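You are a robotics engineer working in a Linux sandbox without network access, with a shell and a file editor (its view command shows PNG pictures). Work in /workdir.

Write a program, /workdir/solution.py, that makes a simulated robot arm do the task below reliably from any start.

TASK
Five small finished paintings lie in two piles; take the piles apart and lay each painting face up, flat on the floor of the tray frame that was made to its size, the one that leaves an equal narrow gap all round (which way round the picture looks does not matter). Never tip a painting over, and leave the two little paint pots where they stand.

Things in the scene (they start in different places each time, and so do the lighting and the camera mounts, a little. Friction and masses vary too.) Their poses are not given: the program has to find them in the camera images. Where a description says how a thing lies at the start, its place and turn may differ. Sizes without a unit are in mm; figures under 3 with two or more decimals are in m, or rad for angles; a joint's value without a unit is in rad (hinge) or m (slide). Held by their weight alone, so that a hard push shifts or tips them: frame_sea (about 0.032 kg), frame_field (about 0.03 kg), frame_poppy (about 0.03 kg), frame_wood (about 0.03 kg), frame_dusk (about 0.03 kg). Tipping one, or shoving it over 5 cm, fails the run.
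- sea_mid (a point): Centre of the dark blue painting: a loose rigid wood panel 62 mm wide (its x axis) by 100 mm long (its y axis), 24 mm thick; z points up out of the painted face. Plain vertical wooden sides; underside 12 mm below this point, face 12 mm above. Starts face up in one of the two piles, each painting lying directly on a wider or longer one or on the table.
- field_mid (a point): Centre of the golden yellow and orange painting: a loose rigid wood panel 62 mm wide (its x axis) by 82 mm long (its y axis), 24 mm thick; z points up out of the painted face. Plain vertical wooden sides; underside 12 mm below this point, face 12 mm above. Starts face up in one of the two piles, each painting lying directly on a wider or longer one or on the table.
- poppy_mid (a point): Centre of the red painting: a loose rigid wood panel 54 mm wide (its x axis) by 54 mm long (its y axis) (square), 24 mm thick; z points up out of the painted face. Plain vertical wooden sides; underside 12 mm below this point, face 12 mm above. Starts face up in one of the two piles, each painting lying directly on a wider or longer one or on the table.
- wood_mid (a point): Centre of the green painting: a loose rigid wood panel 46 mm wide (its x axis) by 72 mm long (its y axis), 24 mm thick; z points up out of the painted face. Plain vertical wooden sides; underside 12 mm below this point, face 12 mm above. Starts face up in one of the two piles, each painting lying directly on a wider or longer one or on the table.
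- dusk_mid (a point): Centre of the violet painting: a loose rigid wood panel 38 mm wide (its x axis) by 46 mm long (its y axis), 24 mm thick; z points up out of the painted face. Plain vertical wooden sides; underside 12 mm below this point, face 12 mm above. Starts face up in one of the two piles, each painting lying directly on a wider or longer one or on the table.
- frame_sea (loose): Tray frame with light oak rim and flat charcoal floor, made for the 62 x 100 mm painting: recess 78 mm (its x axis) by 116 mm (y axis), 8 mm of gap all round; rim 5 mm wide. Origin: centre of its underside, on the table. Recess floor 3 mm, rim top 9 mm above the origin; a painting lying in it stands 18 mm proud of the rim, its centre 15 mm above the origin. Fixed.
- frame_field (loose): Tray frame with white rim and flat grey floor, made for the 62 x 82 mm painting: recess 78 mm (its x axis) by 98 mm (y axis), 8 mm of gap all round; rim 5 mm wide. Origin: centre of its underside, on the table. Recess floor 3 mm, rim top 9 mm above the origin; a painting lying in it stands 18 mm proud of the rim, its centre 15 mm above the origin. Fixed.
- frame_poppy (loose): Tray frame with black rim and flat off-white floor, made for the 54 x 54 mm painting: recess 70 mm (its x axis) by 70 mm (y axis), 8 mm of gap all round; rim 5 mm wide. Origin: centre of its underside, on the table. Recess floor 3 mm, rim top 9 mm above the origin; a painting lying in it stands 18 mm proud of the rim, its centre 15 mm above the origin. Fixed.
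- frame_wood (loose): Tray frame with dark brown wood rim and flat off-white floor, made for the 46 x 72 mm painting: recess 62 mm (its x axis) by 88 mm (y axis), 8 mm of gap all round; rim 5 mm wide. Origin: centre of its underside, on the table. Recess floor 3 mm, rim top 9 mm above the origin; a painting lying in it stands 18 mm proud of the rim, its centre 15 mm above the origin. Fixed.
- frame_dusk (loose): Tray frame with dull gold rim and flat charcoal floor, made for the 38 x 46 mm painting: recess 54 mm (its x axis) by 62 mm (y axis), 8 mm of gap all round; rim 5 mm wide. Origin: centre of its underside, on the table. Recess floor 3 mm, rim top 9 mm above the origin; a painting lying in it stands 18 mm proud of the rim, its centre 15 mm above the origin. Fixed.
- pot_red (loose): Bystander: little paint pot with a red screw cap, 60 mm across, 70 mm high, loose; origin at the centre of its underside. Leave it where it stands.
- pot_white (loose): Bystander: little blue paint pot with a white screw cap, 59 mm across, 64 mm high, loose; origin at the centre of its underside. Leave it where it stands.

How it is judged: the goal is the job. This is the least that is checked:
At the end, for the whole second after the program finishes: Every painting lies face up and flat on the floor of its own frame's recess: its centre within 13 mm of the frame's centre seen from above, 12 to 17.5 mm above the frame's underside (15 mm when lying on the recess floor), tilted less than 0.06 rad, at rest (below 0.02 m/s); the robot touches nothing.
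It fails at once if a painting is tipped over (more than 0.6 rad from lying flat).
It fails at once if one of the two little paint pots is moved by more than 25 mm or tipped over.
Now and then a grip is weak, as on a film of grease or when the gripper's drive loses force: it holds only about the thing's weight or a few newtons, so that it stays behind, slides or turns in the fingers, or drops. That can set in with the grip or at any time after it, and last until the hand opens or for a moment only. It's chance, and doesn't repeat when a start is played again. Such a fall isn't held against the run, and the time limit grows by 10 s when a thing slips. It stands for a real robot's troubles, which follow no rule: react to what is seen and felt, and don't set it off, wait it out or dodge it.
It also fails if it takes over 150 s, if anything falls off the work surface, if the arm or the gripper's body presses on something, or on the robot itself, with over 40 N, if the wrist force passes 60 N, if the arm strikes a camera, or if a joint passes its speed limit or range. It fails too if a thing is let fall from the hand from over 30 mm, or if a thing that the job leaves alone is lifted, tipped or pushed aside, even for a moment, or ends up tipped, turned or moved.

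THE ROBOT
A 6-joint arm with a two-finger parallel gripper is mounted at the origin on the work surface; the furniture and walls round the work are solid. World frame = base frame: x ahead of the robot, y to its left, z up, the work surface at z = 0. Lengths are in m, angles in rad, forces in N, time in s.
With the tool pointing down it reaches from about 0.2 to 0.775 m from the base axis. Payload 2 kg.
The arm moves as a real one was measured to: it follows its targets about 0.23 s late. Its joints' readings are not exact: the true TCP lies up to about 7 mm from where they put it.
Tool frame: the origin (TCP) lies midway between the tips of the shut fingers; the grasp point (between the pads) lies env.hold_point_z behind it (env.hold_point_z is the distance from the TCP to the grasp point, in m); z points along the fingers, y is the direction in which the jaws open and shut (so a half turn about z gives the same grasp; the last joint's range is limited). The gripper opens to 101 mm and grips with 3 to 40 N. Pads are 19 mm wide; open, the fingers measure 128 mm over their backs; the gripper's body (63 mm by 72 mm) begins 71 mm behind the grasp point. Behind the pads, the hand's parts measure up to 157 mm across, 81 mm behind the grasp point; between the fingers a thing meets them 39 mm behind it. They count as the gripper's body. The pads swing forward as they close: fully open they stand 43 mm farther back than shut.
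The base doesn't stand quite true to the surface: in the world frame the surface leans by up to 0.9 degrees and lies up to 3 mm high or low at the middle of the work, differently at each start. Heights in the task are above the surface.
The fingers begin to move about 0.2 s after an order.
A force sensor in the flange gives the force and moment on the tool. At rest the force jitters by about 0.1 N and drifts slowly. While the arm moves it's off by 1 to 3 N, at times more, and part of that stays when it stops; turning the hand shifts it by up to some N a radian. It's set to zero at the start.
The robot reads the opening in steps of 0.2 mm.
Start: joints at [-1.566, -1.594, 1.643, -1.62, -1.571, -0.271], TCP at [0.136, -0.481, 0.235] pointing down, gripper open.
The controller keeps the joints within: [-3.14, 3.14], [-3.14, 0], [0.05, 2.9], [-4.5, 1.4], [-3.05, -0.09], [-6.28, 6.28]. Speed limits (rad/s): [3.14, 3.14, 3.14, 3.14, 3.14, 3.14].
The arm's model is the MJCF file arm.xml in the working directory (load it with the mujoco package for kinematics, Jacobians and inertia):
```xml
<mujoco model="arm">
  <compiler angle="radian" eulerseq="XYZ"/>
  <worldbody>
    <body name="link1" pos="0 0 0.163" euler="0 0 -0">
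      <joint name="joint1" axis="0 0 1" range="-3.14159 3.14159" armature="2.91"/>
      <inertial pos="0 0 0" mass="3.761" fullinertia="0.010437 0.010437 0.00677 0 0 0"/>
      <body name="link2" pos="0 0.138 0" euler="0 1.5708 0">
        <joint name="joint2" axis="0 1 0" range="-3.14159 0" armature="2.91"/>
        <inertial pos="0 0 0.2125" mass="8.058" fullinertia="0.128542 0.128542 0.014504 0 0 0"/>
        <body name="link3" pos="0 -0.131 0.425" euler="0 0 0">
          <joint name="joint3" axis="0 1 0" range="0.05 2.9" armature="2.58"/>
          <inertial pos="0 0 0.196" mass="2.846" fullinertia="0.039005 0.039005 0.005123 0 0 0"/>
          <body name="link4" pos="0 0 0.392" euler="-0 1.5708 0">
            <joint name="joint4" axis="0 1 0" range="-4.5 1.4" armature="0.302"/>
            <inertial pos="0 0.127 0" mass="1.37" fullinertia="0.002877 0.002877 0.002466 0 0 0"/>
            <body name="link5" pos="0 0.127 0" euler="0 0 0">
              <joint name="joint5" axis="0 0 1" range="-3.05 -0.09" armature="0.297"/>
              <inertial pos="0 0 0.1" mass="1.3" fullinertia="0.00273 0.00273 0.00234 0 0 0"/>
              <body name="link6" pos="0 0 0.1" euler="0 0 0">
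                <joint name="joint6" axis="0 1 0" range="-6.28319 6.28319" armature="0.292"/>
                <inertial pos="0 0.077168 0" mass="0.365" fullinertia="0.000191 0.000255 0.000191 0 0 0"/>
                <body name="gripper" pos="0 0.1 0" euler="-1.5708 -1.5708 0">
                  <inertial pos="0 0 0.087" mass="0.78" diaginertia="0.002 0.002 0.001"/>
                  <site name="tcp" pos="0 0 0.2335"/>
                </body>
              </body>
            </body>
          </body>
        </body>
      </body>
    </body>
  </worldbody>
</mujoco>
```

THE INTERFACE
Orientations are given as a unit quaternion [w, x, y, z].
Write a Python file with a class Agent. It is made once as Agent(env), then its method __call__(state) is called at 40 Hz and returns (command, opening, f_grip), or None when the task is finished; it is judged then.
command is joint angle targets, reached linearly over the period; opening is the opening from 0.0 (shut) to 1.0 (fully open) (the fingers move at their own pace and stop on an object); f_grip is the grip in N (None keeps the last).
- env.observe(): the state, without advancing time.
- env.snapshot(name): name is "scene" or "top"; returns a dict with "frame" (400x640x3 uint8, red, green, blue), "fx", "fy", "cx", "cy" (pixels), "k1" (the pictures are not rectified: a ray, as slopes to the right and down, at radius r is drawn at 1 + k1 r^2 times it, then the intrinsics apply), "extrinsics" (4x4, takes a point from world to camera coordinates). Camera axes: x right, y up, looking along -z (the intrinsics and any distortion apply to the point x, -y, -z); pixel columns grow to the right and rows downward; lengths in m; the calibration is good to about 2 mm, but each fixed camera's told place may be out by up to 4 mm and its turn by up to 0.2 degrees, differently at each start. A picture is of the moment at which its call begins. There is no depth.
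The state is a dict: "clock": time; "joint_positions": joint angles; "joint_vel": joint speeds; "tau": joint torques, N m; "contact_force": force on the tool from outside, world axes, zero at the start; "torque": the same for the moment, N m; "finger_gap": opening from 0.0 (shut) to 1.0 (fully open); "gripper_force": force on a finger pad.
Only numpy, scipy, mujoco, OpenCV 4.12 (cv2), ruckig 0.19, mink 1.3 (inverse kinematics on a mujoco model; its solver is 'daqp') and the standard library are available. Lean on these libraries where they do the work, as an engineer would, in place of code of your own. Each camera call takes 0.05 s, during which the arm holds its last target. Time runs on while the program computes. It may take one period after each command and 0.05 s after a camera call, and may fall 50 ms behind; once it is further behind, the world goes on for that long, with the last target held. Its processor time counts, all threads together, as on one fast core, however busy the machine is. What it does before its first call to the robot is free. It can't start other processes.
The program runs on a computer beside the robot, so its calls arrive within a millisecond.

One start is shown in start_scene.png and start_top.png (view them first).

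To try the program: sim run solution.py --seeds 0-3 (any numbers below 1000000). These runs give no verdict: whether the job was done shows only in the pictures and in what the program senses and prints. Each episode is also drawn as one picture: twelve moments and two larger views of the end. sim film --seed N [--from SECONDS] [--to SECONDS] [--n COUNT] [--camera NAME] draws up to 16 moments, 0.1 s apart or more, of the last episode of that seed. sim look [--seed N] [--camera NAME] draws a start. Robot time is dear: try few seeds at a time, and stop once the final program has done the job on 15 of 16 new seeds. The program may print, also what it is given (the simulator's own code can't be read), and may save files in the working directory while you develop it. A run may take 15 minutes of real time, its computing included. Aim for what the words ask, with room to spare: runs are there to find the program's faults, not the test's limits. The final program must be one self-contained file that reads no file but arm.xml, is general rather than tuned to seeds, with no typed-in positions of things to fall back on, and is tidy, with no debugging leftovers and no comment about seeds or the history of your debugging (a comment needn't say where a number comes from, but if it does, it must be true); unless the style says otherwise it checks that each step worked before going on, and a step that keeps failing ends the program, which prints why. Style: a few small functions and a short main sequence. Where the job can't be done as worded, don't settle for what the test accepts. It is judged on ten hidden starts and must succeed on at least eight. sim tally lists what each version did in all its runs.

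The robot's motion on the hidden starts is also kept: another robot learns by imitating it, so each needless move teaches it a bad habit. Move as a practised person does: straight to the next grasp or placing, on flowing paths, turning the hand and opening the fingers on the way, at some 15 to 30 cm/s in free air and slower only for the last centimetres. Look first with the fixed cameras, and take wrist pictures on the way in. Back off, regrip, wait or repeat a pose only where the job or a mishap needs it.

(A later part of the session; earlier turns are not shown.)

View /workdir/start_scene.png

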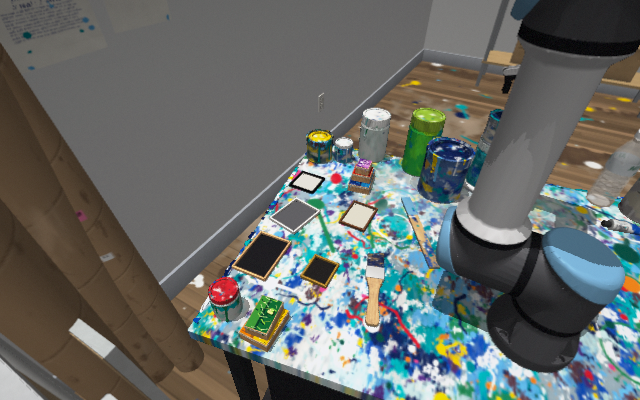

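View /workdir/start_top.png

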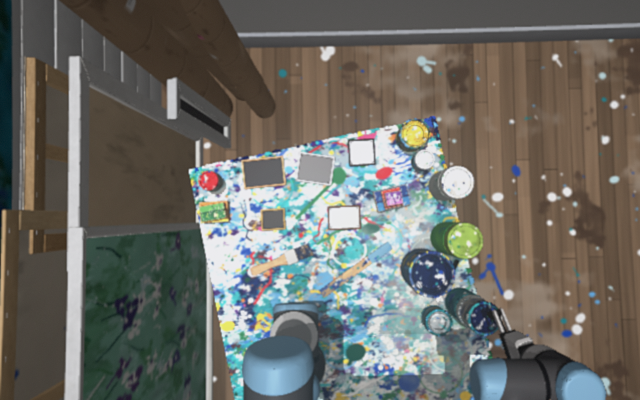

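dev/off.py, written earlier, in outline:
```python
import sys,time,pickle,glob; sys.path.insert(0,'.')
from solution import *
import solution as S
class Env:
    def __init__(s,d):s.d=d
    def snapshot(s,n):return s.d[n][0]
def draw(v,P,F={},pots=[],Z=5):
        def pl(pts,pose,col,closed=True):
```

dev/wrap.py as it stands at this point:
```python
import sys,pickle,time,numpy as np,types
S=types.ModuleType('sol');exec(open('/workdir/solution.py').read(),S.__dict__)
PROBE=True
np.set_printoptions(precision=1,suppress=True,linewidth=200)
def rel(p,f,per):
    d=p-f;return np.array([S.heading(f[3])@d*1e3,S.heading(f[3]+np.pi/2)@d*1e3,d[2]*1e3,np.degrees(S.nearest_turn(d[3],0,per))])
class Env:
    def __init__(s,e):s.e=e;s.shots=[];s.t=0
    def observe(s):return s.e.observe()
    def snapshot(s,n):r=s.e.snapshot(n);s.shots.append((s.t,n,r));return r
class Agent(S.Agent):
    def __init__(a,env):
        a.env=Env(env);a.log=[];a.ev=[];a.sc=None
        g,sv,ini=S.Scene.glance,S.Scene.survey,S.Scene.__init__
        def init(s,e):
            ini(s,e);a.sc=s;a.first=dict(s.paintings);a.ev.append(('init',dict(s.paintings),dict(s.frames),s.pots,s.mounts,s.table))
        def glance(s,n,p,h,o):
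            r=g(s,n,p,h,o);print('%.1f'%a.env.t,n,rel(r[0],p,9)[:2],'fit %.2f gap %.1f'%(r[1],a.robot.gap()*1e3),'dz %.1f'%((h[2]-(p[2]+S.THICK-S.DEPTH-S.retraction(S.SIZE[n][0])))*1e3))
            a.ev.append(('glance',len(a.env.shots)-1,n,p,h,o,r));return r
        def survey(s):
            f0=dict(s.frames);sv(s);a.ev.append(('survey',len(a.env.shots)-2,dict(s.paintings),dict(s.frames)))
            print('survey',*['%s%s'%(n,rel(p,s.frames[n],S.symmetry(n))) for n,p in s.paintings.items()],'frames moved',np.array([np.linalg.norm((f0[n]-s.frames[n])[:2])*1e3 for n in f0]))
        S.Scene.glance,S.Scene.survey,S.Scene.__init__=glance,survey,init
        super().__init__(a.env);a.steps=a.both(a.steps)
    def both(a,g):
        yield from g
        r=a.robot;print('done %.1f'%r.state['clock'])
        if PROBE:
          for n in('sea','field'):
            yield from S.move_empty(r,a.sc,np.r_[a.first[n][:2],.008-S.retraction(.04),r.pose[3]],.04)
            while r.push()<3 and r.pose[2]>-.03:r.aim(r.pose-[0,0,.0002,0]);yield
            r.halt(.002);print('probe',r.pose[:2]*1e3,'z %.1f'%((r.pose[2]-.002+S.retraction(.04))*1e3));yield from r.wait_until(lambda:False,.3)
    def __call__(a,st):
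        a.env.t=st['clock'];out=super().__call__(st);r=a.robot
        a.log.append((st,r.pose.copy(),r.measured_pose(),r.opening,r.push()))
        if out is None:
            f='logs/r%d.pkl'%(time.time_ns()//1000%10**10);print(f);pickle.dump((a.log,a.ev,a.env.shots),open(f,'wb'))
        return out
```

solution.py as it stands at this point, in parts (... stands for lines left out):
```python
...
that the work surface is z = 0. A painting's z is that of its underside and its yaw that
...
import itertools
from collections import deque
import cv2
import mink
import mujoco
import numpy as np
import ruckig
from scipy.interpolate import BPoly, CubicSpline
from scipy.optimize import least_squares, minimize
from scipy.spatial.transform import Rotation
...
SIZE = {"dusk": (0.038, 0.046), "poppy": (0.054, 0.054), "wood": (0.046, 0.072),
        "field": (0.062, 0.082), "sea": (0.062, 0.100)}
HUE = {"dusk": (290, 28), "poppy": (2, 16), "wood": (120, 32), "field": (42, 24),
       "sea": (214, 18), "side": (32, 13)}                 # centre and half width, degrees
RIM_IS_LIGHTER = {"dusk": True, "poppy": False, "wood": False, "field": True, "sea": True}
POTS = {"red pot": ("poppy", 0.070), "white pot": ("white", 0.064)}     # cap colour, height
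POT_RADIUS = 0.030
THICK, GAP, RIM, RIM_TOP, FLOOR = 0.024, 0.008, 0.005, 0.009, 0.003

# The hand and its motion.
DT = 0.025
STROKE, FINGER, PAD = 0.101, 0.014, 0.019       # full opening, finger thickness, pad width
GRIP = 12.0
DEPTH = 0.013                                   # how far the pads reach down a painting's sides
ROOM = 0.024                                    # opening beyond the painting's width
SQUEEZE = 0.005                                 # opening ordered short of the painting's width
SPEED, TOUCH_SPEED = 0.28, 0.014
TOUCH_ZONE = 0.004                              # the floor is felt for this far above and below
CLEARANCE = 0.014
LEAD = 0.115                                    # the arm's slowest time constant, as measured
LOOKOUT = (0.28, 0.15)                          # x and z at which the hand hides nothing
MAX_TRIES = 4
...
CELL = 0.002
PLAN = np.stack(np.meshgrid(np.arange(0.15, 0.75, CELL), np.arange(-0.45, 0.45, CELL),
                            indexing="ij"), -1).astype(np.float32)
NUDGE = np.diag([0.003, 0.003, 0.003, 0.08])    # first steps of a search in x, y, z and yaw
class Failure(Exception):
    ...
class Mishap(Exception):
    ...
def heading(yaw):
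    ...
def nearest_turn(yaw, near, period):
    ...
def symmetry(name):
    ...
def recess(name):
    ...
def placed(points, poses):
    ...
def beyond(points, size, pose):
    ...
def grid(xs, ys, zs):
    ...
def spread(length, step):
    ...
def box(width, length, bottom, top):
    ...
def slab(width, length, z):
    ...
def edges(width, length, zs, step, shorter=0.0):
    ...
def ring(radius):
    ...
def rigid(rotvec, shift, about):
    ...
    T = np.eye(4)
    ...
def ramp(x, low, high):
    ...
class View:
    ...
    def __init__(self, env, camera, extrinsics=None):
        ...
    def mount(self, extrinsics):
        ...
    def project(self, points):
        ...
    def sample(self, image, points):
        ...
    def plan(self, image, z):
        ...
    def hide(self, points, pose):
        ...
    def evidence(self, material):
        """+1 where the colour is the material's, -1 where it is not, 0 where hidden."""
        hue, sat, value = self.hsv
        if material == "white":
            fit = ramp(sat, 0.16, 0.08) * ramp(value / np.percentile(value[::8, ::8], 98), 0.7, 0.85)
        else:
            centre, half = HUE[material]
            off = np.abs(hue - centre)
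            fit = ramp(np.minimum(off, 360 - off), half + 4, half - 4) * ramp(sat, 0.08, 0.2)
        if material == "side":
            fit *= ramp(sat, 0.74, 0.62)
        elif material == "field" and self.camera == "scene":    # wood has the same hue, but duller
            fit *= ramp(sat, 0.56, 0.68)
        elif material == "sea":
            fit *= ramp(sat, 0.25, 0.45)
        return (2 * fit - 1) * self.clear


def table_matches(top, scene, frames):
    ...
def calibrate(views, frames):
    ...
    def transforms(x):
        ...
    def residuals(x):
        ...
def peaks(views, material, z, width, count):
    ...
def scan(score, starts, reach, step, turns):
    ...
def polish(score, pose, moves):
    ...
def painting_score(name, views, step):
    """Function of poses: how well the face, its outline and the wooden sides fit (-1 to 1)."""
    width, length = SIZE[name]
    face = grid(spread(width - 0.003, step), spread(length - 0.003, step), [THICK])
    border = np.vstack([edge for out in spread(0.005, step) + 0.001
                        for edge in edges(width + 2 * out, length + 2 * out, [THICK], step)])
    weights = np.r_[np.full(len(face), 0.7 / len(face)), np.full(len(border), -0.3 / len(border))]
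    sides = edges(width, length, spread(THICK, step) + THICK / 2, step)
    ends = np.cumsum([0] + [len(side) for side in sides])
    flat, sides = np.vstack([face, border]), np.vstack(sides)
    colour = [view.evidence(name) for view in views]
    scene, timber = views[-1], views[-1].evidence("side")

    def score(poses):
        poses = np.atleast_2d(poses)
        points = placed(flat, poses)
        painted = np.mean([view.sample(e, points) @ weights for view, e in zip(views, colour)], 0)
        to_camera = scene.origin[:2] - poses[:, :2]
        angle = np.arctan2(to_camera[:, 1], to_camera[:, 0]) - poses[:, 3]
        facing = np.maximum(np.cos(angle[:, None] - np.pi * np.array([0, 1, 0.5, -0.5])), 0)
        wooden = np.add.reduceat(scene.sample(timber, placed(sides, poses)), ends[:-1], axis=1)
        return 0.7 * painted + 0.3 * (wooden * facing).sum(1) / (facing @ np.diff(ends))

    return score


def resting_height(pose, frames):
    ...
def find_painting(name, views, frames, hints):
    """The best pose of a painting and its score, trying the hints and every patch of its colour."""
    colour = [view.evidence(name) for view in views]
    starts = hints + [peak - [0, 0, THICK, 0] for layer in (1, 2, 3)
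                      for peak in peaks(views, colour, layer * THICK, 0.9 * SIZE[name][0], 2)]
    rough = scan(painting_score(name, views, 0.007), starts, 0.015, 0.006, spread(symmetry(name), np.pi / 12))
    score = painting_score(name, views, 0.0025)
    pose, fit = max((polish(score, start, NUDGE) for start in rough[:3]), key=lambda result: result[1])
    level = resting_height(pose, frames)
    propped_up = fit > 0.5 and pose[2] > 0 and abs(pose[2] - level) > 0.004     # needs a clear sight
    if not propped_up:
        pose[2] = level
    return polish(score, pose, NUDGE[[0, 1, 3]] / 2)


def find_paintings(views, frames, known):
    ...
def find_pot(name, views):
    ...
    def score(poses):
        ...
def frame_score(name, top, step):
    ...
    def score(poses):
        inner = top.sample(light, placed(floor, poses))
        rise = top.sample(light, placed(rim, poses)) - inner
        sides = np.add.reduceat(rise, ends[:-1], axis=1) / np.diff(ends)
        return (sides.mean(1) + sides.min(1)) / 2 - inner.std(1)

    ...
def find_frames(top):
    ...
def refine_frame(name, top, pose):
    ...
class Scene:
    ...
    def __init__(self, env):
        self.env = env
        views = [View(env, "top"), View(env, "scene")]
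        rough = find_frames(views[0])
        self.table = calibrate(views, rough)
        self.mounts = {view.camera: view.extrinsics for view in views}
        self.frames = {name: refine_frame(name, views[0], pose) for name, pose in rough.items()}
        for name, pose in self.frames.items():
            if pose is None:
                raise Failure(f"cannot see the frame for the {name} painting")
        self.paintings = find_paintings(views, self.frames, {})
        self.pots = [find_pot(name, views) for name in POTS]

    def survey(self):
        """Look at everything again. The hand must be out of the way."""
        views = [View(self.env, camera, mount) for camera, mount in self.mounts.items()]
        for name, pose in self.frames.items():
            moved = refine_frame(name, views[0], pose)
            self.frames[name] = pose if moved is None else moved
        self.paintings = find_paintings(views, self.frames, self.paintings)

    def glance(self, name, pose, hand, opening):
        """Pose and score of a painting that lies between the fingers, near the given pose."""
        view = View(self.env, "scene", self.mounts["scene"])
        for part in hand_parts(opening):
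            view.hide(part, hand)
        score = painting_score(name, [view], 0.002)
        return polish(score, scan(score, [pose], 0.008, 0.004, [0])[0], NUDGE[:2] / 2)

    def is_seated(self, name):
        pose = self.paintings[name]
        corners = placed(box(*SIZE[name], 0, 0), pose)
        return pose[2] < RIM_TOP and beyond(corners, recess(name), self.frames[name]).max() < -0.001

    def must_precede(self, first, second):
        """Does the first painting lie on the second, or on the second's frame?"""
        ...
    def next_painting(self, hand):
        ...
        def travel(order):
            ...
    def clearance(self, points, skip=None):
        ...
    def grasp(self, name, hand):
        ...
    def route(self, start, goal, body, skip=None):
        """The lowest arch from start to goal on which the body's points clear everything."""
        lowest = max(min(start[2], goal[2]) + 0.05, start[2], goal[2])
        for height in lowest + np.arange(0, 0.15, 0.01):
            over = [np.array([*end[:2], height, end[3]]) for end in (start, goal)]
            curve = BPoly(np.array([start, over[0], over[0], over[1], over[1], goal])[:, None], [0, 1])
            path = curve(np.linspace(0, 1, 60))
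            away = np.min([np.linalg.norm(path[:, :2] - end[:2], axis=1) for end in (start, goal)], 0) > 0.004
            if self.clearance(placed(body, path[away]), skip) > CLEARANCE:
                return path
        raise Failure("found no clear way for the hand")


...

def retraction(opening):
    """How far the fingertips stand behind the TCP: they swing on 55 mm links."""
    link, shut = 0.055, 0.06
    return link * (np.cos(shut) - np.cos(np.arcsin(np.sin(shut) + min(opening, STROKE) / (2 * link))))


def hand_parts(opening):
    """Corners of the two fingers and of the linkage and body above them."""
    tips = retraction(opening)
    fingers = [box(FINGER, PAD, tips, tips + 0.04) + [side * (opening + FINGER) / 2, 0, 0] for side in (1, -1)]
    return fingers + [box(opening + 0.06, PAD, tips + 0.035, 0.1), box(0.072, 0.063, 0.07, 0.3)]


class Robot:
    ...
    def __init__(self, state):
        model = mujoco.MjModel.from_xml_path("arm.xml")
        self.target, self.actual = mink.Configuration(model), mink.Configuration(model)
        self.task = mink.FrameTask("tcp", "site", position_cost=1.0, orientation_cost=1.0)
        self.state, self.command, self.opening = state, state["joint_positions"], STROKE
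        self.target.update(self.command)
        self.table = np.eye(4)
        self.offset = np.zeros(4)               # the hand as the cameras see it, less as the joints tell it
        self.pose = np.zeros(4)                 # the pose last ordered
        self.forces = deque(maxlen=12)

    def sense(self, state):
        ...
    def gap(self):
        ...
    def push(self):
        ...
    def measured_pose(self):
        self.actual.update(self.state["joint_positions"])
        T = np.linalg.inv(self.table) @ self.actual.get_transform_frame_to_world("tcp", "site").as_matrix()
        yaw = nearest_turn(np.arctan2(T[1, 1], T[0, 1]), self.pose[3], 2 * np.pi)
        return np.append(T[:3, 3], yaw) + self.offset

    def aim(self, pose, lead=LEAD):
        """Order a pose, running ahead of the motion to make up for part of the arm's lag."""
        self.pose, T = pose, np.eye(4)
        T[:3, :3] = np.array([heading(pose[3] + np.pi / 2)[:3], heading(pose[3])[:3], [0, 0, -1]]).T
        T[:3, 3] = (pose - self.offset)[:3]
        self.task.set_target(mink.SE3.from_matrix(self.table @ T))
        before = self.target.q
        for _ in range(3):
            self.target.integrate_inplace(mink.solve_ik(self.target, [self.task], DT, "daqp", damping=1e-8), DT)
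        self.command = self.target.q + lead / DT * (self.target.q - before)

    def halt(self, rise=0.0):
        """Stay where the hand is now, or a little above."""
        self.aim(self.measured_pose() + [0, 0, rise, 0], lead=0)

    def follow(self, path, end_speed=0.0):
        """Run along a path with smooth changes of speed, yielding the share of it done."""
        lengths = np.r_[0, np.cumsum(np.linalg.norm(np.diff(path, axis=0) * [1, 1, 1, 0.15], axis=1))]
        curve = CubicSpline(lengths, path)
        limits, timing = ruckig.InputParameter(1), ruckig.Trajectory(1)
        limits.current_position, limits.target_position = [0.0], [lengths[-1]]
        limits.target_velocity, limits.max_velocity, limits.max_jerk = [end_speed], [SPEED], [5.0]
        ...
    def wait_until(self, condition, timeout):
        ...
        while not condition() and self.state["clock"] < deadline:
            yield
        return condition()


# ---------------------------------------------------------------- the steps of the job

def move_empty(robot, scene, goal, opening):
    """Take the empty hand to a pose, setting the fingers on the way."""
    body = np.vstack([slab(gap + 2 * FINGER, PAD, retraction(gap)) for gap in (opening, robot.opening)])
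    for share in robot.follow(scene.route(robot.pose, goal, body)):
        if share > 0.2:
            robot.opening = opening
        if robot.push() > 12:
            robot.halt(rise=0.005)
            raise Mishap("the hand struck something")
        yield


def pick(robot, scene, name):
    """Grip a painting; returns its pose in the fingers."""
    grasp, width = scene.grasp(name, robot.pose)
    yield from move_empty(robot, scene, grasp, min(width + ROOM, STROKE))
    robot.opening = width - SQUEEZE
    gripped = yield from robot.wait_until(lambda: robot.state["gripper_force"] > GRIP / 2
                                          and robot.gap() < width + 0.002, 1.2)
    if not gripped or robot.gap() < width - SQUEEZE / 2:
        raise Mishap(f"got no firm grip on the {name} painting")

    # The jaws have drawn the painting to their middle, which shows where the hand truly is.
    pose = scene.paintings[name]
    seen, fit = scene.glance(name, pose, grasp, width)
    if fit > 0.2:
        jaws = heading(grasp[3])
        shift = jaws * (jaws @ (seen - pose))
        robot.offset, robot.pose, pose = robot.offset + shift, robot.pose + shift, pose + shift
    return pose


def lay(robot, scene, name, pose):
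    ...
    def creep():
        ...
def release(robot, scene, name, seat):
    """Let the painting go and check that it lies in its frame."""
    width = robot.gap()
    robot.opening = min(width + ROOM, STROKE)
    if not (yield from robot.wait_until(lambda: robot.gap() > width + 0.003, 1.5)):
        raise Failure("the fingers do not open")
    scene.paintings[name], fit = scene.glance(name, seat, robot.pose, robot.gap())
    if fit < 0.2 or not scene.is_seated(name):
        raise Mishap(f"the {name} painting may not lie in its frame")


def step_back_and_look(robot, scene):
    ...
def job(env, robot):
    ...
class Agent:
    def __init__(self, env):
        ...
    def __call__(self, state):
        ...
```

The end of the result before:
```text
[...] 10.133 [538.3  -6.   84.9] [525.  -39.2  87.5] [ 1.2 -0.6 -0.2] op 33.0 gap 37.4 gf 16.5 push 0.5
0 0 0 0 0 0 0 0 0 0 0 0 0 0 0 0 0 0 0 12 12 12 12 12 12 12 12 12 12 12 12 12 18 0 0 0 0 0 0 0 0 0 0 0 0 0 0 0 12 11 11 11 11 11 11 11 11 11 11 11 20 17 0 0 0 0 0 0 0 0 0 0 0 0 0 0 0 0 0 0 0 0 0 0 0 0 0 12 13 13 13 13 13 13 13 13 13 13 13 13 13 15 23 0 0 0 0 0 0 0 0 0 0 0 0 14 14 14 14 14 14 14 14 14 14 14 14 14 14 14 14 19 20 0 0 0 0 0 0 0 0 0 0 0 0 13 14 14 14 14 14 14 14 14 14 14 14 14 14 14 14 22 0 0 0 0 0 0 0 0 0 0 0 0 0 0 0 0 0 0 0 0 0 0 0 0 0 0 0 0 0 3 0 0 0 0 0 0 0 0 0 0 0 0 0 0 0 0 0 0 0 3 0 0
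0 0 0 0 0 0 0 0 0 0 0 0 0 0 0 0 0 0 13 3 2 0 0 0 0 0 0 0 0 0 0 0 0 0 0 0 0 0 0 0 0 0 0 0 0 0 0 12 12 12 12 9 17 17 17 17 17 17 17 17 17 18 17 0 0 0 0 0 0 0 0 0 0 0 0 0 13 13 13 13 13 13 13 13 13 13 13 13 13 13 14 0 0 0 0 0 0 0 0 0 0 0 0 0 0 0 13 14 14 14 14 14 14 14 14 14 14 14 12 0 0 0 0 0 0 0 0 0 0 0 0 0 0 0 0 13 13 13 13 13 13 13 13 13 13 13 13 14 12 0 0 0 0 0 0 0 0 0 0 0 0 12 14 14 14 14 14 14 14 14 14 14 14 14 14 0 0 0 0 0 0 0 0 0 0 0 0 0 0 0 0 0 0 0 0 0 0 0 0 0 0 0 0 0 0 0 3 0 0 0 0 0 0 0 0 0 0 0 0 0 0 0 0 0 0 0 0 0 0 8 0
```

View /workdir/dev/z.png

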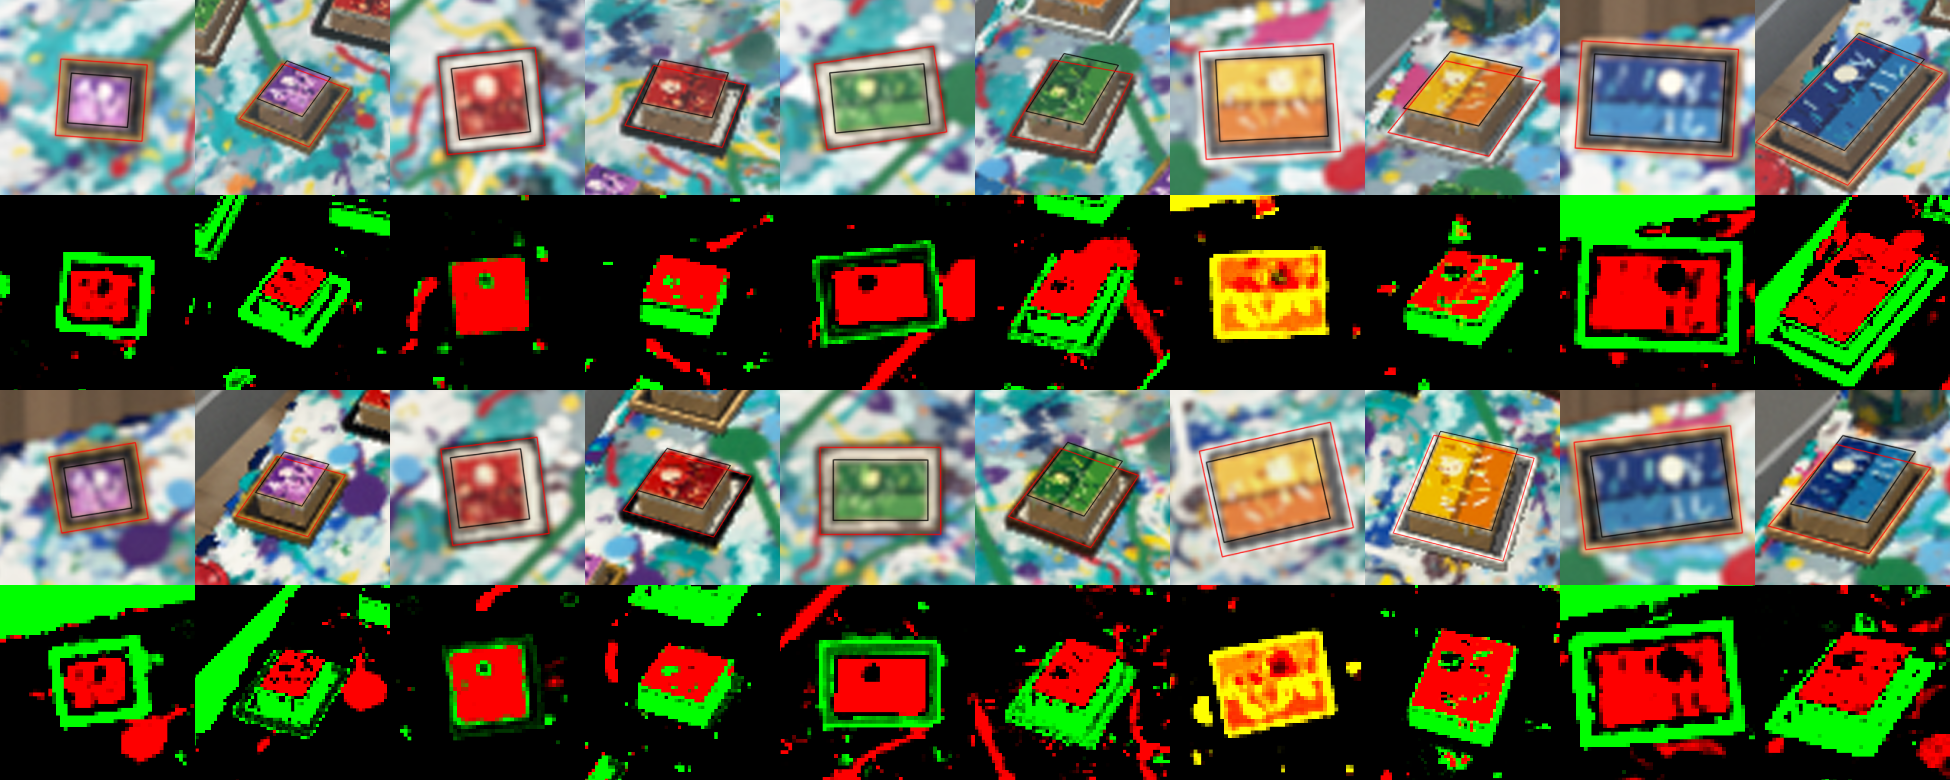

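```bash
cd /workdir; python - <<'E'
s=open('solution.py').read()
def R(a,b):
    global s
    assert s.count(a)==1,a
    s=s.replace(a,b)
R('''        elif material == "field" and self.camera == "scene":    # wood has the same hue, but duller
            fit *= ramp(sat, 0.56, 0.68)
''','''        elif material == "field":               # wood has the same hue, but is duller
            fit *= ramp(sat, 0.56, 0.68) if self.camera == "scene" else ramp(sat, 0.3, 0.46)
''')
R("spread(THICK, step) + THICK / 2, step)","spread(THICK - 0.006, step) + THICK / 2, step)")
R("abs(pose[2] - level) > 0.004","abs(pose[2] - level) > 0.005")
R("lowest = max(min(start[2], goal[2]) + 0.05, start[2], goal[2])","low, high = sorted([start[2], goal[2]])\n        lowest = max(low + 0.045, min(high + 0.03, 0.1), high)")
R('''    def halt(self, rise=0.0):
        """Stay where the hand is now, or a little above."""
        self.aim(self.measured_pose() + [0, 0, rise, 0], lead=0)
''','''    def halt(self, rise=0.0):
        """Go no lower than the hand is now, or rise a little, and coast to a stop."""
        pose = self.pose.copy()
        pose[2] = max(pose[2], self.measured_pose()[2] + rise)
        self.aim(pose, lead=0)
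''')
R('''def move_empty(robot, scene, goal, opening):
    """Take the empty hand to a pose, setting the fingers on the way."""''','''def move_empty(robot, scene, goal, opening, closing=None):
    """Take the empty hand to a pose, setting the fingers on the way and on arrival."""''')
R('''        if share > 0.2:
            robot.opening = opening
''','''        if closing and np.linalg.norm(robot.pose - goal) < 0.002:
            robot.opening = closing
        elif share > 0.2:
            robot.opening = opening
''')
R('''min(width + ROOM, STROKE))
    robot.opening = width - SQUEEZE
''','''min(width + ROOM, STROKE), width - SQUEEZE)
''')
R("box(opening + 0.06, PAD, tips + 0.035, 0.1)","box(opening + 0.06, PAD, tips + 0.04, 0.1)")
open('solution.py','w').write(s)
E
cat > dev/regl.py <<'E'
import sys; sys.path.insert(0,'dev')
from off import *
class E1:
    def __init__(s,x):s.x=x;s.i=0
    def snapshot(s,n):s.i+=1;return s.x[s.i-1][2]
def rel(p,f,per=9):
    d=p-f;return np.array([S.heading(f[3])@d*1e3,S.heading(f[3]+np.pi/2)@d*1e3,p[2]*1e3,np.degrees(S.nearest_turn(d[3],0,per))])
for f in sys.argv[1:]:
    log,ev,shots=pickle.load(open(f,'rb'));sc=Scene(E1(shots));P0=dict(sc.paintings);F0=dict(sc.frames);G={};H={}
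    for e in ev:
        if e[0]=='glance':
            _,i,n,p,h,o,res=e;sc.env=E1(shots[i:]);r=sc.glance(n,p,h,o)
            if abs(p[2]-FLOOR)<1e-6:G[n]=r
            else:H[n]=(rel(r[0],P0[n])[:2],r[1])
        if e[0]=='survey':sc.env=E1(shots[e[1]:]);sc.survey()
    print(f)
    for n in G:print('  %6s'%n,'grasp',H[n][0],'%.2f'%H[n][1],'release',rel(G[n][0],F0[n])[:2],'%.2f'%G[n][1],'final',rel(sc.paintings[n],F0[n],symmetry(n)),'frame',rel(sc.frames[n],F0[n]))
E
python dev/regl.py logs/r*.pkl;OMP_NUM_THREADS=1 OPENBLAS_NUM_THREADS=1 python dev/off.py 0 12 | cut -c1-60; sim run dev/wrap.py --seeds 2-5
```

```text
logs/r2467144319.pkl
    wood grasp [-1.9  1.4] 0.62 release [-1.1  2.4] 0.54 final [-1.6  0.6  3.  -1.7] frame [ 0.1 -1.4  0.   0.9]
    dusk grasp [-2.  0.] 0.27 release [-0.2  3.8] 0.51 final [-0.2  2.7  3.   2.4] frame [-0.2  1.1  0.   1.2]
   poppy grasp [-0.6  0.1] 0.36 release [-3.1  1.5] 0.68 final [-2.9  2.1  3.   1.6] frame [0.4 0.9 0.  0.2]
     sea grasp [1.7 0.3] 0.41 release [-1.6  0.9] 0.44 final [-2. -0.  3.  0.] frame [ 0.2  1.1  0.  -0.1]
   field grasp [-0.9  0.2] 0.43 release [1.4 2.9] 0.44 final [1.4 1.9 3.  0.2] frame [ 1.5 -0.6  0.   0.4]
logs/r2481689722.pkl
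    dusk grasp [7.5 0. ] 0.58 release [-3.8  0.1] 0.48 final [-3.5 -0.3  3.   0.3] frame [-1.5  0.4  0.   0.4]
   poppy grasp [-4.2  0.4] 0.46 release [-3.8  1.1] 0.63 final [-2.8  1.4  3.   2. ] frame [1.1 0.1 0.  0.8]
   field grasp [-0.5  0.4] 0.40 release [1.7 2.4] 0.56 final [1.8 2.1 3.  1. ] frame [0.5 0.5 0.  0.7]
    wood grasp [2.6 1.6] 0.51 release [0.5 2.9] 0.56 final [-0.1  0.6  3.  -1. ] frame [-0.8 -0.1  0.  -0.8]
     sea grasp [2.5 0.8] 0.58 release [-2.4  0.1] 0.52 final [-2.3 -0.7  3.   1.8] frame [-0.   0.   0.  -0.1]
1.04 [66.2 81.7 44.7 49.9 45.3] [48. 24. 24.  0.  0.] [ 549.
1.03 [71.1 41.7 73.3 45.2 44.5] [48. 24. 24.  0.  0.] [ 548.
0.99 [72.  76.8 46.9 43.2 50. ] [48. 24. 24.  0.  0.] [ 545.
1.04 [69.8 37.3 79.2 39.5 45.8] [48. 24. 24.  0.  0.] [ 537.
1.05 [68.1 70.8 47.7 42.7 47.6] [48. 24. 24.  0.  0.] [ 540.
1.12 [68.3 43.6 79.1 45.3 46.7] [48. 24. 24.  0.  0.] [ 553.
1.07 [66.2 74.5 47.4 42.1 47.7] [48. 24. 24.  0.  0.] [ 558.
1.06 [70.  39.4 80.3 41.2 46.7] [48. 24. 24.  0.  0.] [ 551.
1.02 [64.9 73.8 43.5 45.  47. ] [48. 24. 24.  0.  0.] [ 555.
1.09 [67.5 43.9 78.  48.  43.1] [48. 24. 24.  0.  0.] [ 545.
1.11 [75.5 74.7 47.7 45.1 48.5] [48. 24. 24.  0.  0.] [ 547.
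1.02 [76.1 80.3 46.5 46.9 46.4] [48. 24. 24.  0.  0.] [ 532.
seed 2: ran (32.24 s, 1.32 s of it while the program computed)
  peaks (forces smoothed over 0.04 s; joint_speed as a share of its limit): {'wrist_N': 26.37, 'joint_speed': 0.26}
  printed:
    3.8 poppy [-0.1  0.8] fit 0.58 gap 54.4 dz 0.0
    5.8 poppy [0.2 1.6] fit 0.67 gap 59.3 dz -0.5
    7.5 sea [0.3 1. ] fit 0.47 gap 62.1 dz 0.0
    9.3 sea [-0.3  3.3] fit 0.56 gap 66.9 dz 0.4
    12.1 dusk [-2.9 -0.1] fit 0.30 gap 37.7 dz 0.0
    14.2 dusk [0.8 2.2] fit 0.40 gap 42.7 dz 0.1
    16.1 wood [-0.3 -0.1] fit 0.37 gap 45.8 dz 0.0
    18.3 wood [2.5 3.6] fit 0.53 gap 50.8 dz 3.5
    20.5 field [-0.5  0.8] fit 0.39 gap 61.8 dz 0.0
    22.5 field [1.1 2.7] fit 0.49 gap 66.9 dz 0.1
    survey dusk[ 0.2 -1.3  3.   3.7] poppy[-0.6 -1.7  3.  -0.1] wood[ 1.2 -0.5  3.   1.3] field[0.5 2.  3.  0.2] sea[-1.2  1.4  3.  -0.3] frames moved [2.7 1.6 1.9 0.8 0.6]
    all five paintings lie in their frames
    done 24.3
    probe [ 477.5 -256.6] z 5.3
    probe [386.7 198.2] z 4.5
    logs/r2637352125.pkl
seed 3: ran (34.79 s, 1.37 s of it while the program computed)
  peaks (forces smoothed over 0.04 s; joint_speed as a share of its limit): {'wrist_N': 22.55, 'joint_speed': 0.4}
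  printed:
    3.8 dusk [-2.7  1.6] fit 0.28 gap 37.6 dz 0.0
    5.9 dusk [0.4 1.4] fit 0.58 gap 42.7 dz 0.4
    7.8 poppy [ 0.2 -0.3] fit 0.45 gap 54.0 dz 0.0
    10.0 poppy [ 0.9 -0.9] fit 0.65 gap 59.0 dz 0.4
    12.3 wood [-0.8  0.5] fit 0.32 gap 45.8 dz 0.0
    15.1 wood [1.6 5.4] fit 0.61 gap 50.8 dz -1.2
    16.8 sea [2.2 0.6] fit 0.39 gap 61.8 dz 0.0
    19.5 sea [-1.4  0.1] fit 0.43 gap 66.9 dz 0.4
    21.2 field [-2.8  0.6] fit 0.33 gap 61.8 dz 0.0
    23.4 field [0.  2.8] fit 0.44 gap 66.9 dz -0.1
    survey dusk[0.1 1.2 3.  0.2] poppy[ 0.4 -2.3  3.   0.4] wood[1.8 3.3 3.  0.1] field[0.2 1.4 3.  1. ] sea[-1.5 -1.1  3.   0.4] frames moved [1.5 0.4 0.4 1.  0.4]
    all five paintings lie in their frames
    done 25.6
    probe [ 467.3 -297.2] z 0.4
    probe [398.7 211.2] z 1.7
    logs/r2633314529.pkl
seed 4: ran (32.41 s, 1.46 s of it while the program computed)
  peaks (forces smoothed over 0.04 s; joint_speed as a share of its limit): {'wrist_N': 16.14, 'joint_speed': 0.4}
  printed:
    3.8 poppy [-5.4  0. ] fit 0.50 gap 53.7 dz 0.0
    6.6 poppy [-1.1 -2.4] fit 0.43 gap 58.9 dz 0.8
    8.4 dusk [-1.   0.2] fit 0.29 gap 37.7 dz 0.0
    10.3 dusk [0.7 3.8] fit 0.52 gap 42.9 dz 0.2
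    12.0 wood [-0.2  0.3] fit 0.36 gap 45.8 dz 0.0
    14.3 wood [0.9 3.1] fit 0.56 gap 50.8 dz 0.8
    16.4 field [-0.5  0.6] fit 0.36 gap 62.0 dz 0.0
    19.3 field [1.5 4.7] fit 0.45 gap 66.9 dz 1.2
    21.0 sea [2.3 0.4] fit 0.43 gap 62.0 dz 0.0
    23.1 sea [-0.3 -0.2] fit 0.47 gap 66.9 dz 0.1
    survey dusk[-0.1  1.4  3.   1. ] poppy[ 2.7 -0.9  3.   0.1] wood[0.1 1.6 3.  0.4] field[-0.8  3.8  3.   1.3] sea[-1.6 -0.7  3.   0.6] frames moved [1.2 0.6 0.7 2.1 1. ]
    all five paintings lie in their frames
    done 24.8
    probe [ 431.5 -283.8] z 5.4
    probe [445.  200.3] z 5.2
    logs/r2637637622.pkl
seed 5: ran (32.79 s, 1.44 s of it while the program computed)
  peaks (forces smoothed over 0.04 s; joint_speed as a share of its limit): {'wrist_N': 21.99, 'joint_speed': 0.3}
  printed:
    3.7 dusk [-0.6 -1.1] fit 0.50 gap 38.2 dz 0.0
    6.1 dusk [ 0.1 -1.1] fit 0.53 gap 43.2 dz 0.8
    8.2 wood [-2.1 -0.1] fit 0.35 gap 45.8 dz 0.0
    10.5 wood [1.  3.2] fit 0.43 gap 50.8 dz 0.1
    12.2 sea [ 0.2 -0.2] fit 0.41 gap 61.8 dz 0.0
    15.2 sea [1.9 6. ] fit 0.58 gap 66.9 dz -0.1
    16.9 poppy [2.  0.3] fit 0.57 gap 54.0 dz 0.0
    18.8 poppy [ 0.8 -0.3] fit 0.67 gap 58.9 dz -0.1
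    20.3 field [-1.1 -0. ] fit 0.42 gap 61.8 dz 0.0
    22.6 field [-0.7 -2.6] fit 0.47 gap 66.9 dz 0.4
    survey dusk[-0.9 -1.   3.  -2.9] poppy[-0.7 -0.8  3.   0.6] wood[ 0.   2.1  3.  -2.5] field[-0.6 -1.9  3.   0.3] sea[ 2.9  3.7  3.  -0. ] frames moved [1.  0.3 0.5 1.4 0.6]
    all five paintings lie in their frames
    done 24.3
    probe [443.8 212.4] z 3.2
    probe [ 413.3 -282. ] z 2.0
    logs/r2634327474.pkl
seed 2 drawn, picture: /workdir/pics/film_19_2.png
seed 3 drawn, picture: /workdir/pics/film_19_3.png
seed 4 drawn, picture: /workdir/pics/film_19_4.png
seed 5 drawn, picture: /workdir/pics/film_19_5.png
4 run
```

```bash
cd /workdir; python - <<'E'
s=open('solution.py').read()
def R(a,b):
    global s
    assert s.count(a)==1,a
    s=s.replace(a,b)
R('''        inner = top.sample(light, placed(floor, poses))
        rise = top.sample(light, placed(rim, poses)) - inner
        sides = np.add.reduceat(rise, ends[:-1], axis=1) / np.diff(ends)
        return (sides.mean(1) + sides.min(1)) / 2 - inner.std(1)
''','''        (inner, inner_clear), (outer, outer_clear) = [
            top.sample(light, placed(points, poses)).transpose(2, 0, 1) for points in (floor, rim)]
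        clear = inner_clear * outer_clear + 1e-6

        def mean(values):
            return np.average(values, axis=1, weights=clear, keepdims=True)

        rise = clear * (outer - inner) + (1 - clear) * mean(outer - inner)
        sides = np.add.reduceat(rise, ends[:-1], axis=1) / np.diff(ends)
        return (sides.mean(1) + sides.min(1)) / 2 - np.sqrt(mean((inner - mean(inner)) ** 2))[:, 0]
''')
R('''else -1)

    def score''','''else -1)
    light = np.dstack([light, top.clear])

    def score''')
R('''        for name, pose in self.frames.items():
            moved = refine_frame(name, views[0], pose)
            self.frames[name] = pose if moved is None else moved
        self.paintings = find_paintings(views, self.frames, self.paintings)
''','''        self.paintings = find_paintings(views, self.frames, self.paintings)
        for name, pose in self.frames.items():
            moved = refine_frame(name, views[0], pose)
            self.frames[name] = pose if moved is None else moved
''')
open('solution.py','w').write(s)
E
python dev/regl.py logs/r*.pkl | cut -c1-8,60-
cat > dev/sys.py <<'E'
import sys; sys.path.insert(0,'dev')
from off import *
rows=[];G=[]
for k,f in enumerate(sys.argv[1:]):
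    log,ev,shots=pickle.load(open(f,'rb'));_,P0,F0,*_=ev[0];P=ev[-1][2]
    rows=[]
    for n in P0:
        d=(F0[n]-P0[n])[:2];e=(P[n]-F0[n])[:2]*1e3;rows.append([*d,*e]);G.append(rows[-1])
    r=np.array(rows);print(f,np.linalg.lstsq(r[:,:2],r[:,2:],rcond=None)[0].T.ravel())
G=np.array(G);A=np.c_[G[:,:2],np.ones(len(G))];c=np.linalg.lstsq(A,G[:,2:],rcond=None)[0];print(c.T,G[:,2:].std(0),(G[:,2:]-A@c).std(0))
E
mv dev/sys.py dev/syst.py; python dev/syst.py logs/r*.pkl
```

```text
logs/r24
    woodnal [-1.6  0.6  3.  -1.7] frame [ 1.4 -1.2  0.   3. ]
    duskl [-0.2  2.7  3.   2.4] frame [-0.5 -1.6  0.   2.8]
   poppynal [-2.9  2.1  3.   1.6] frame [ 1.7  0.8  0.  -0.1]
     seal [-2. -0.  3.  0.] frame [ 0.4 -1.6  0.  -0.2]
   fieldl [1.4 1.9 3.  0.2] frame [-0.3 -0.9  0.  -0.4]
logs/r24
    duskl [-3.5 -0.3  3.   0.3] frame [ 1.1 -1.6  0.  -0. ]
   poppynal [-2.8  1.4  3.   2. ] frame [ 1.1 -0.1  0.   1.3]
   fieldl [1.8 2.1 3.  1. ] frame [ 0.3 -0.3  0.  -0.1]
    wood[-0.1  0.6  3.  -1. ] frame [-0.9 -0.1  0.  -0.7]
     seal [-2.3 -0.7  3.   1.8] frame [-0.   0.3  0.  -0.4]
logs/r26
    duskl [1.  0.1 3.  1. ] frame [-0.9 -0.5  0.  -1.3]
   poppyl [2.7 0.6 3.  0.5] frame [-1.  -0.2  0.   0.4]
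    woodl [2.1 3.6 3.  0.4] frame [-1.4 -0.7  0.   0.6]
     seal [-1.3 -1.3  3.   0.9] frame [ 0.3 -0.2  0.   0.4]
   fieldl [0.4 2.3 3.  0.8] frame [-0.  -0.1  0.  -0.1]
logs/r26
    dusknal [-0.5 -1.9  3.  -2.8] frame [-0.1 -0.3  0.   0.7]
    woodl [ 0.1  1.6  3.  -0.1] frame [-0.1 -0.2  0.   1.2]
     seal [ 2.3  3.8  3.  -0.2] frame [-0.2 -0.   0.  -0.3]
   poppyl [ 0.6 -0.7  3.   0.6] frame [-0.2 -0.1  0.   0.1]
   fieldnal [-0.5 -3.2  3.   0.2] frame [-0.2  1.1  0.  -0.6]
logs/r26
   poppynal [ 0.4  0.2  3.  -0.2] frame [-1.2  0.6  0.  -1. ]
     seal [-0.6  1.6  3.  -0.3] frame [ 0.3 -0.5  0.   0.4]
    duskl [1.2 1.2 3.  1.2] frame [-0.9 -0.9  0.   0.6]
    woodl [1.7 1.4 3.  0.2] frame [-1.5  2.   0.  -1.2]
   fieldl [1.  2.5 3.  0.2] frame [ 0.5 -2.2  0.  -0.1]
logs/r26
   poppynal [ 3.2 -0.5  3.  -0.1] frame [-0.8  0.4  0.  -0.1]
    duskl [0.8 2.2 3.  0.6] frame [ 0.8 -0.4  0.   0.4]
    woodl [0.8 1.7 3.  0.8] frame [0.6 0.  0.  0.5]
   fieldl [1.4 3.9 3.  0.9] frame [ 0.4 -0.5  0.  -0.1]
     seal [-0.8 -1.   3.   0.2] frame [ 1.6 -0.1  0.  -0.1]
logs/r2467144319.pkl [ 1.9 -4.6 -4.1 -3. ]
logs/r2481689722.pkl [-7.4 -5.4  3.7 -7.1]
logs/r2633314529.pkl [ 6.3 -2.   5.4 -8.3]
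logs/r2634327474.pkl [  2.   -3.1   2.1 -10. ]
logs/r2637352125.pkl [ 1.6 -5.3  7.3 -2.2]
logs/r2637637622.pkl [ 4.  -2.6  0.2 -8.5]
[[-1.4 -4.   0.3]
 [-2.9 -7.1  0.8]] [1.3 2.1] [0.8 1.1]
```

```bash
cd /workdir; python - <<'E'
s=open('solution.py').read()
def R(a,b):
    global s
    assert s.count(a)==1,a
    s=s.replace(a,b)
R('''def hand_parts(''','''def droop(pose):
    """The measured average of where the hand truly is, less where the joints put it."""
    x, y = pose[:2]
    return np.array([-0.007 * x - 0.004 * y, 0.004 * x - 0.007 * y, -0.004, 0])


def hand_parts(''')
R("return np.append(T[:3, 3], yaw) + self.offset","return np.append(T[:3, 3], yaw) + droop(T[:3, 3]) + self.offset")
R("(pose - self.offset)[:3]","(pose - droop(pose) - self.offset)[:3]")
R("# the hand as the cameras see it, less as the joints tell it","# the hand's further error, as the cameras show it")
R("DEPTH = 0.013","DEPTH = 0.015")
R('''    def is_seated(self, name):
''','''    def is_seated(self, name, margin=0.001):
''')
R(".max() < -0.001",".max() < -margin")
R("not scene.is_seated(name):\n        raise","not scene.is_seated(name, margin=-0.001):\n        raise")
R('''raise Mishap(f"the {name} painting may not lie in its frame")
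''','''raise Mishap(f"the {name} painting may not lie in its frame")
    scene.paintings[name] = seat
''')
open('solution.py','w').write(s)
s=open('dev/wrap.py').read()
R("PROBE=True","PROBE=False;DROPS=0")
R("r=a.robot\n        a.log","""r=a.robot
        if DROPS and out is not None and a.sc is not None:
            carrying=len(a.sc.paintings)<5 and st['gripper_force']>5
            if not carrying and st['clock']>a.until:a.when=None
            elif carrying and a.when is None:a.when=st['clock']+a.rng.uniform(.2,1.0) if a.n<DROPS and a.rng.random()<.6 else 1e9
            if a.when is not None and st['clock']>a.when:a.until=st['clock']+.12;a.when=1e9;a.n+=1;print('inject %.1f'%st['clock'])
            if st['clock']<a.until:out=(out[0],out[1]+.12,out[2])
        a.log""")
R("a.sc=None\n","a.sc=None;a.when=None;a.until=0;a.n=0;a.rng=np.random.default_rng()\n")
R("r=g(s,n,p,h,o);print(","r=g(s,n,p,h,o);DROPS or print(")
open('dev/wrap.py','w').write(s)
open('dev/drop.py','w').write(s.replace("DROPS=0","DROPS=4"))
E
mkdir -p logs/old; mv logs/r*.pkl logs/old; sim run dev/drop.py --seeds 6-7
```

```text
seed 6: ran (7.61 s, 1.06 s of it while the program computed)
  peaks (forces smoothed over 0.04 s; joint_speed as a share of its limit): {'wrist_N': 2.34, 'joint_speed': 0.29}
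  printed:
    inject 4.2
    4.6 s: the dusk painting slipped from the fingers; looking again
    giving up: cannot see the dusk painting lying face up
    logs/r2721324319.pkl
seed 7: ran (7.57 s, 1.1 s of it while the program computed)
  peaks (forces smoothed over 0.04 s; joint_speed as a share of its limit): {'wrist_N': 2.99, 'joint_speed': 0.25}
  printed:
    inject 4.1
    4.5 s: the dusk painting slipped from the fingers; looking again
    giving up: cannot see the dusk painting lying face up
    logs/r2721807674.pkl
seed 6 drawn, picture: /workdir/pics/film_21_6.png
seed 7 drawn, picture: /workdir/pics/film_21_7.png
2 run
```

View /workdir/pics/film_21_6.png

View /workdir/pics/film_21_7.png

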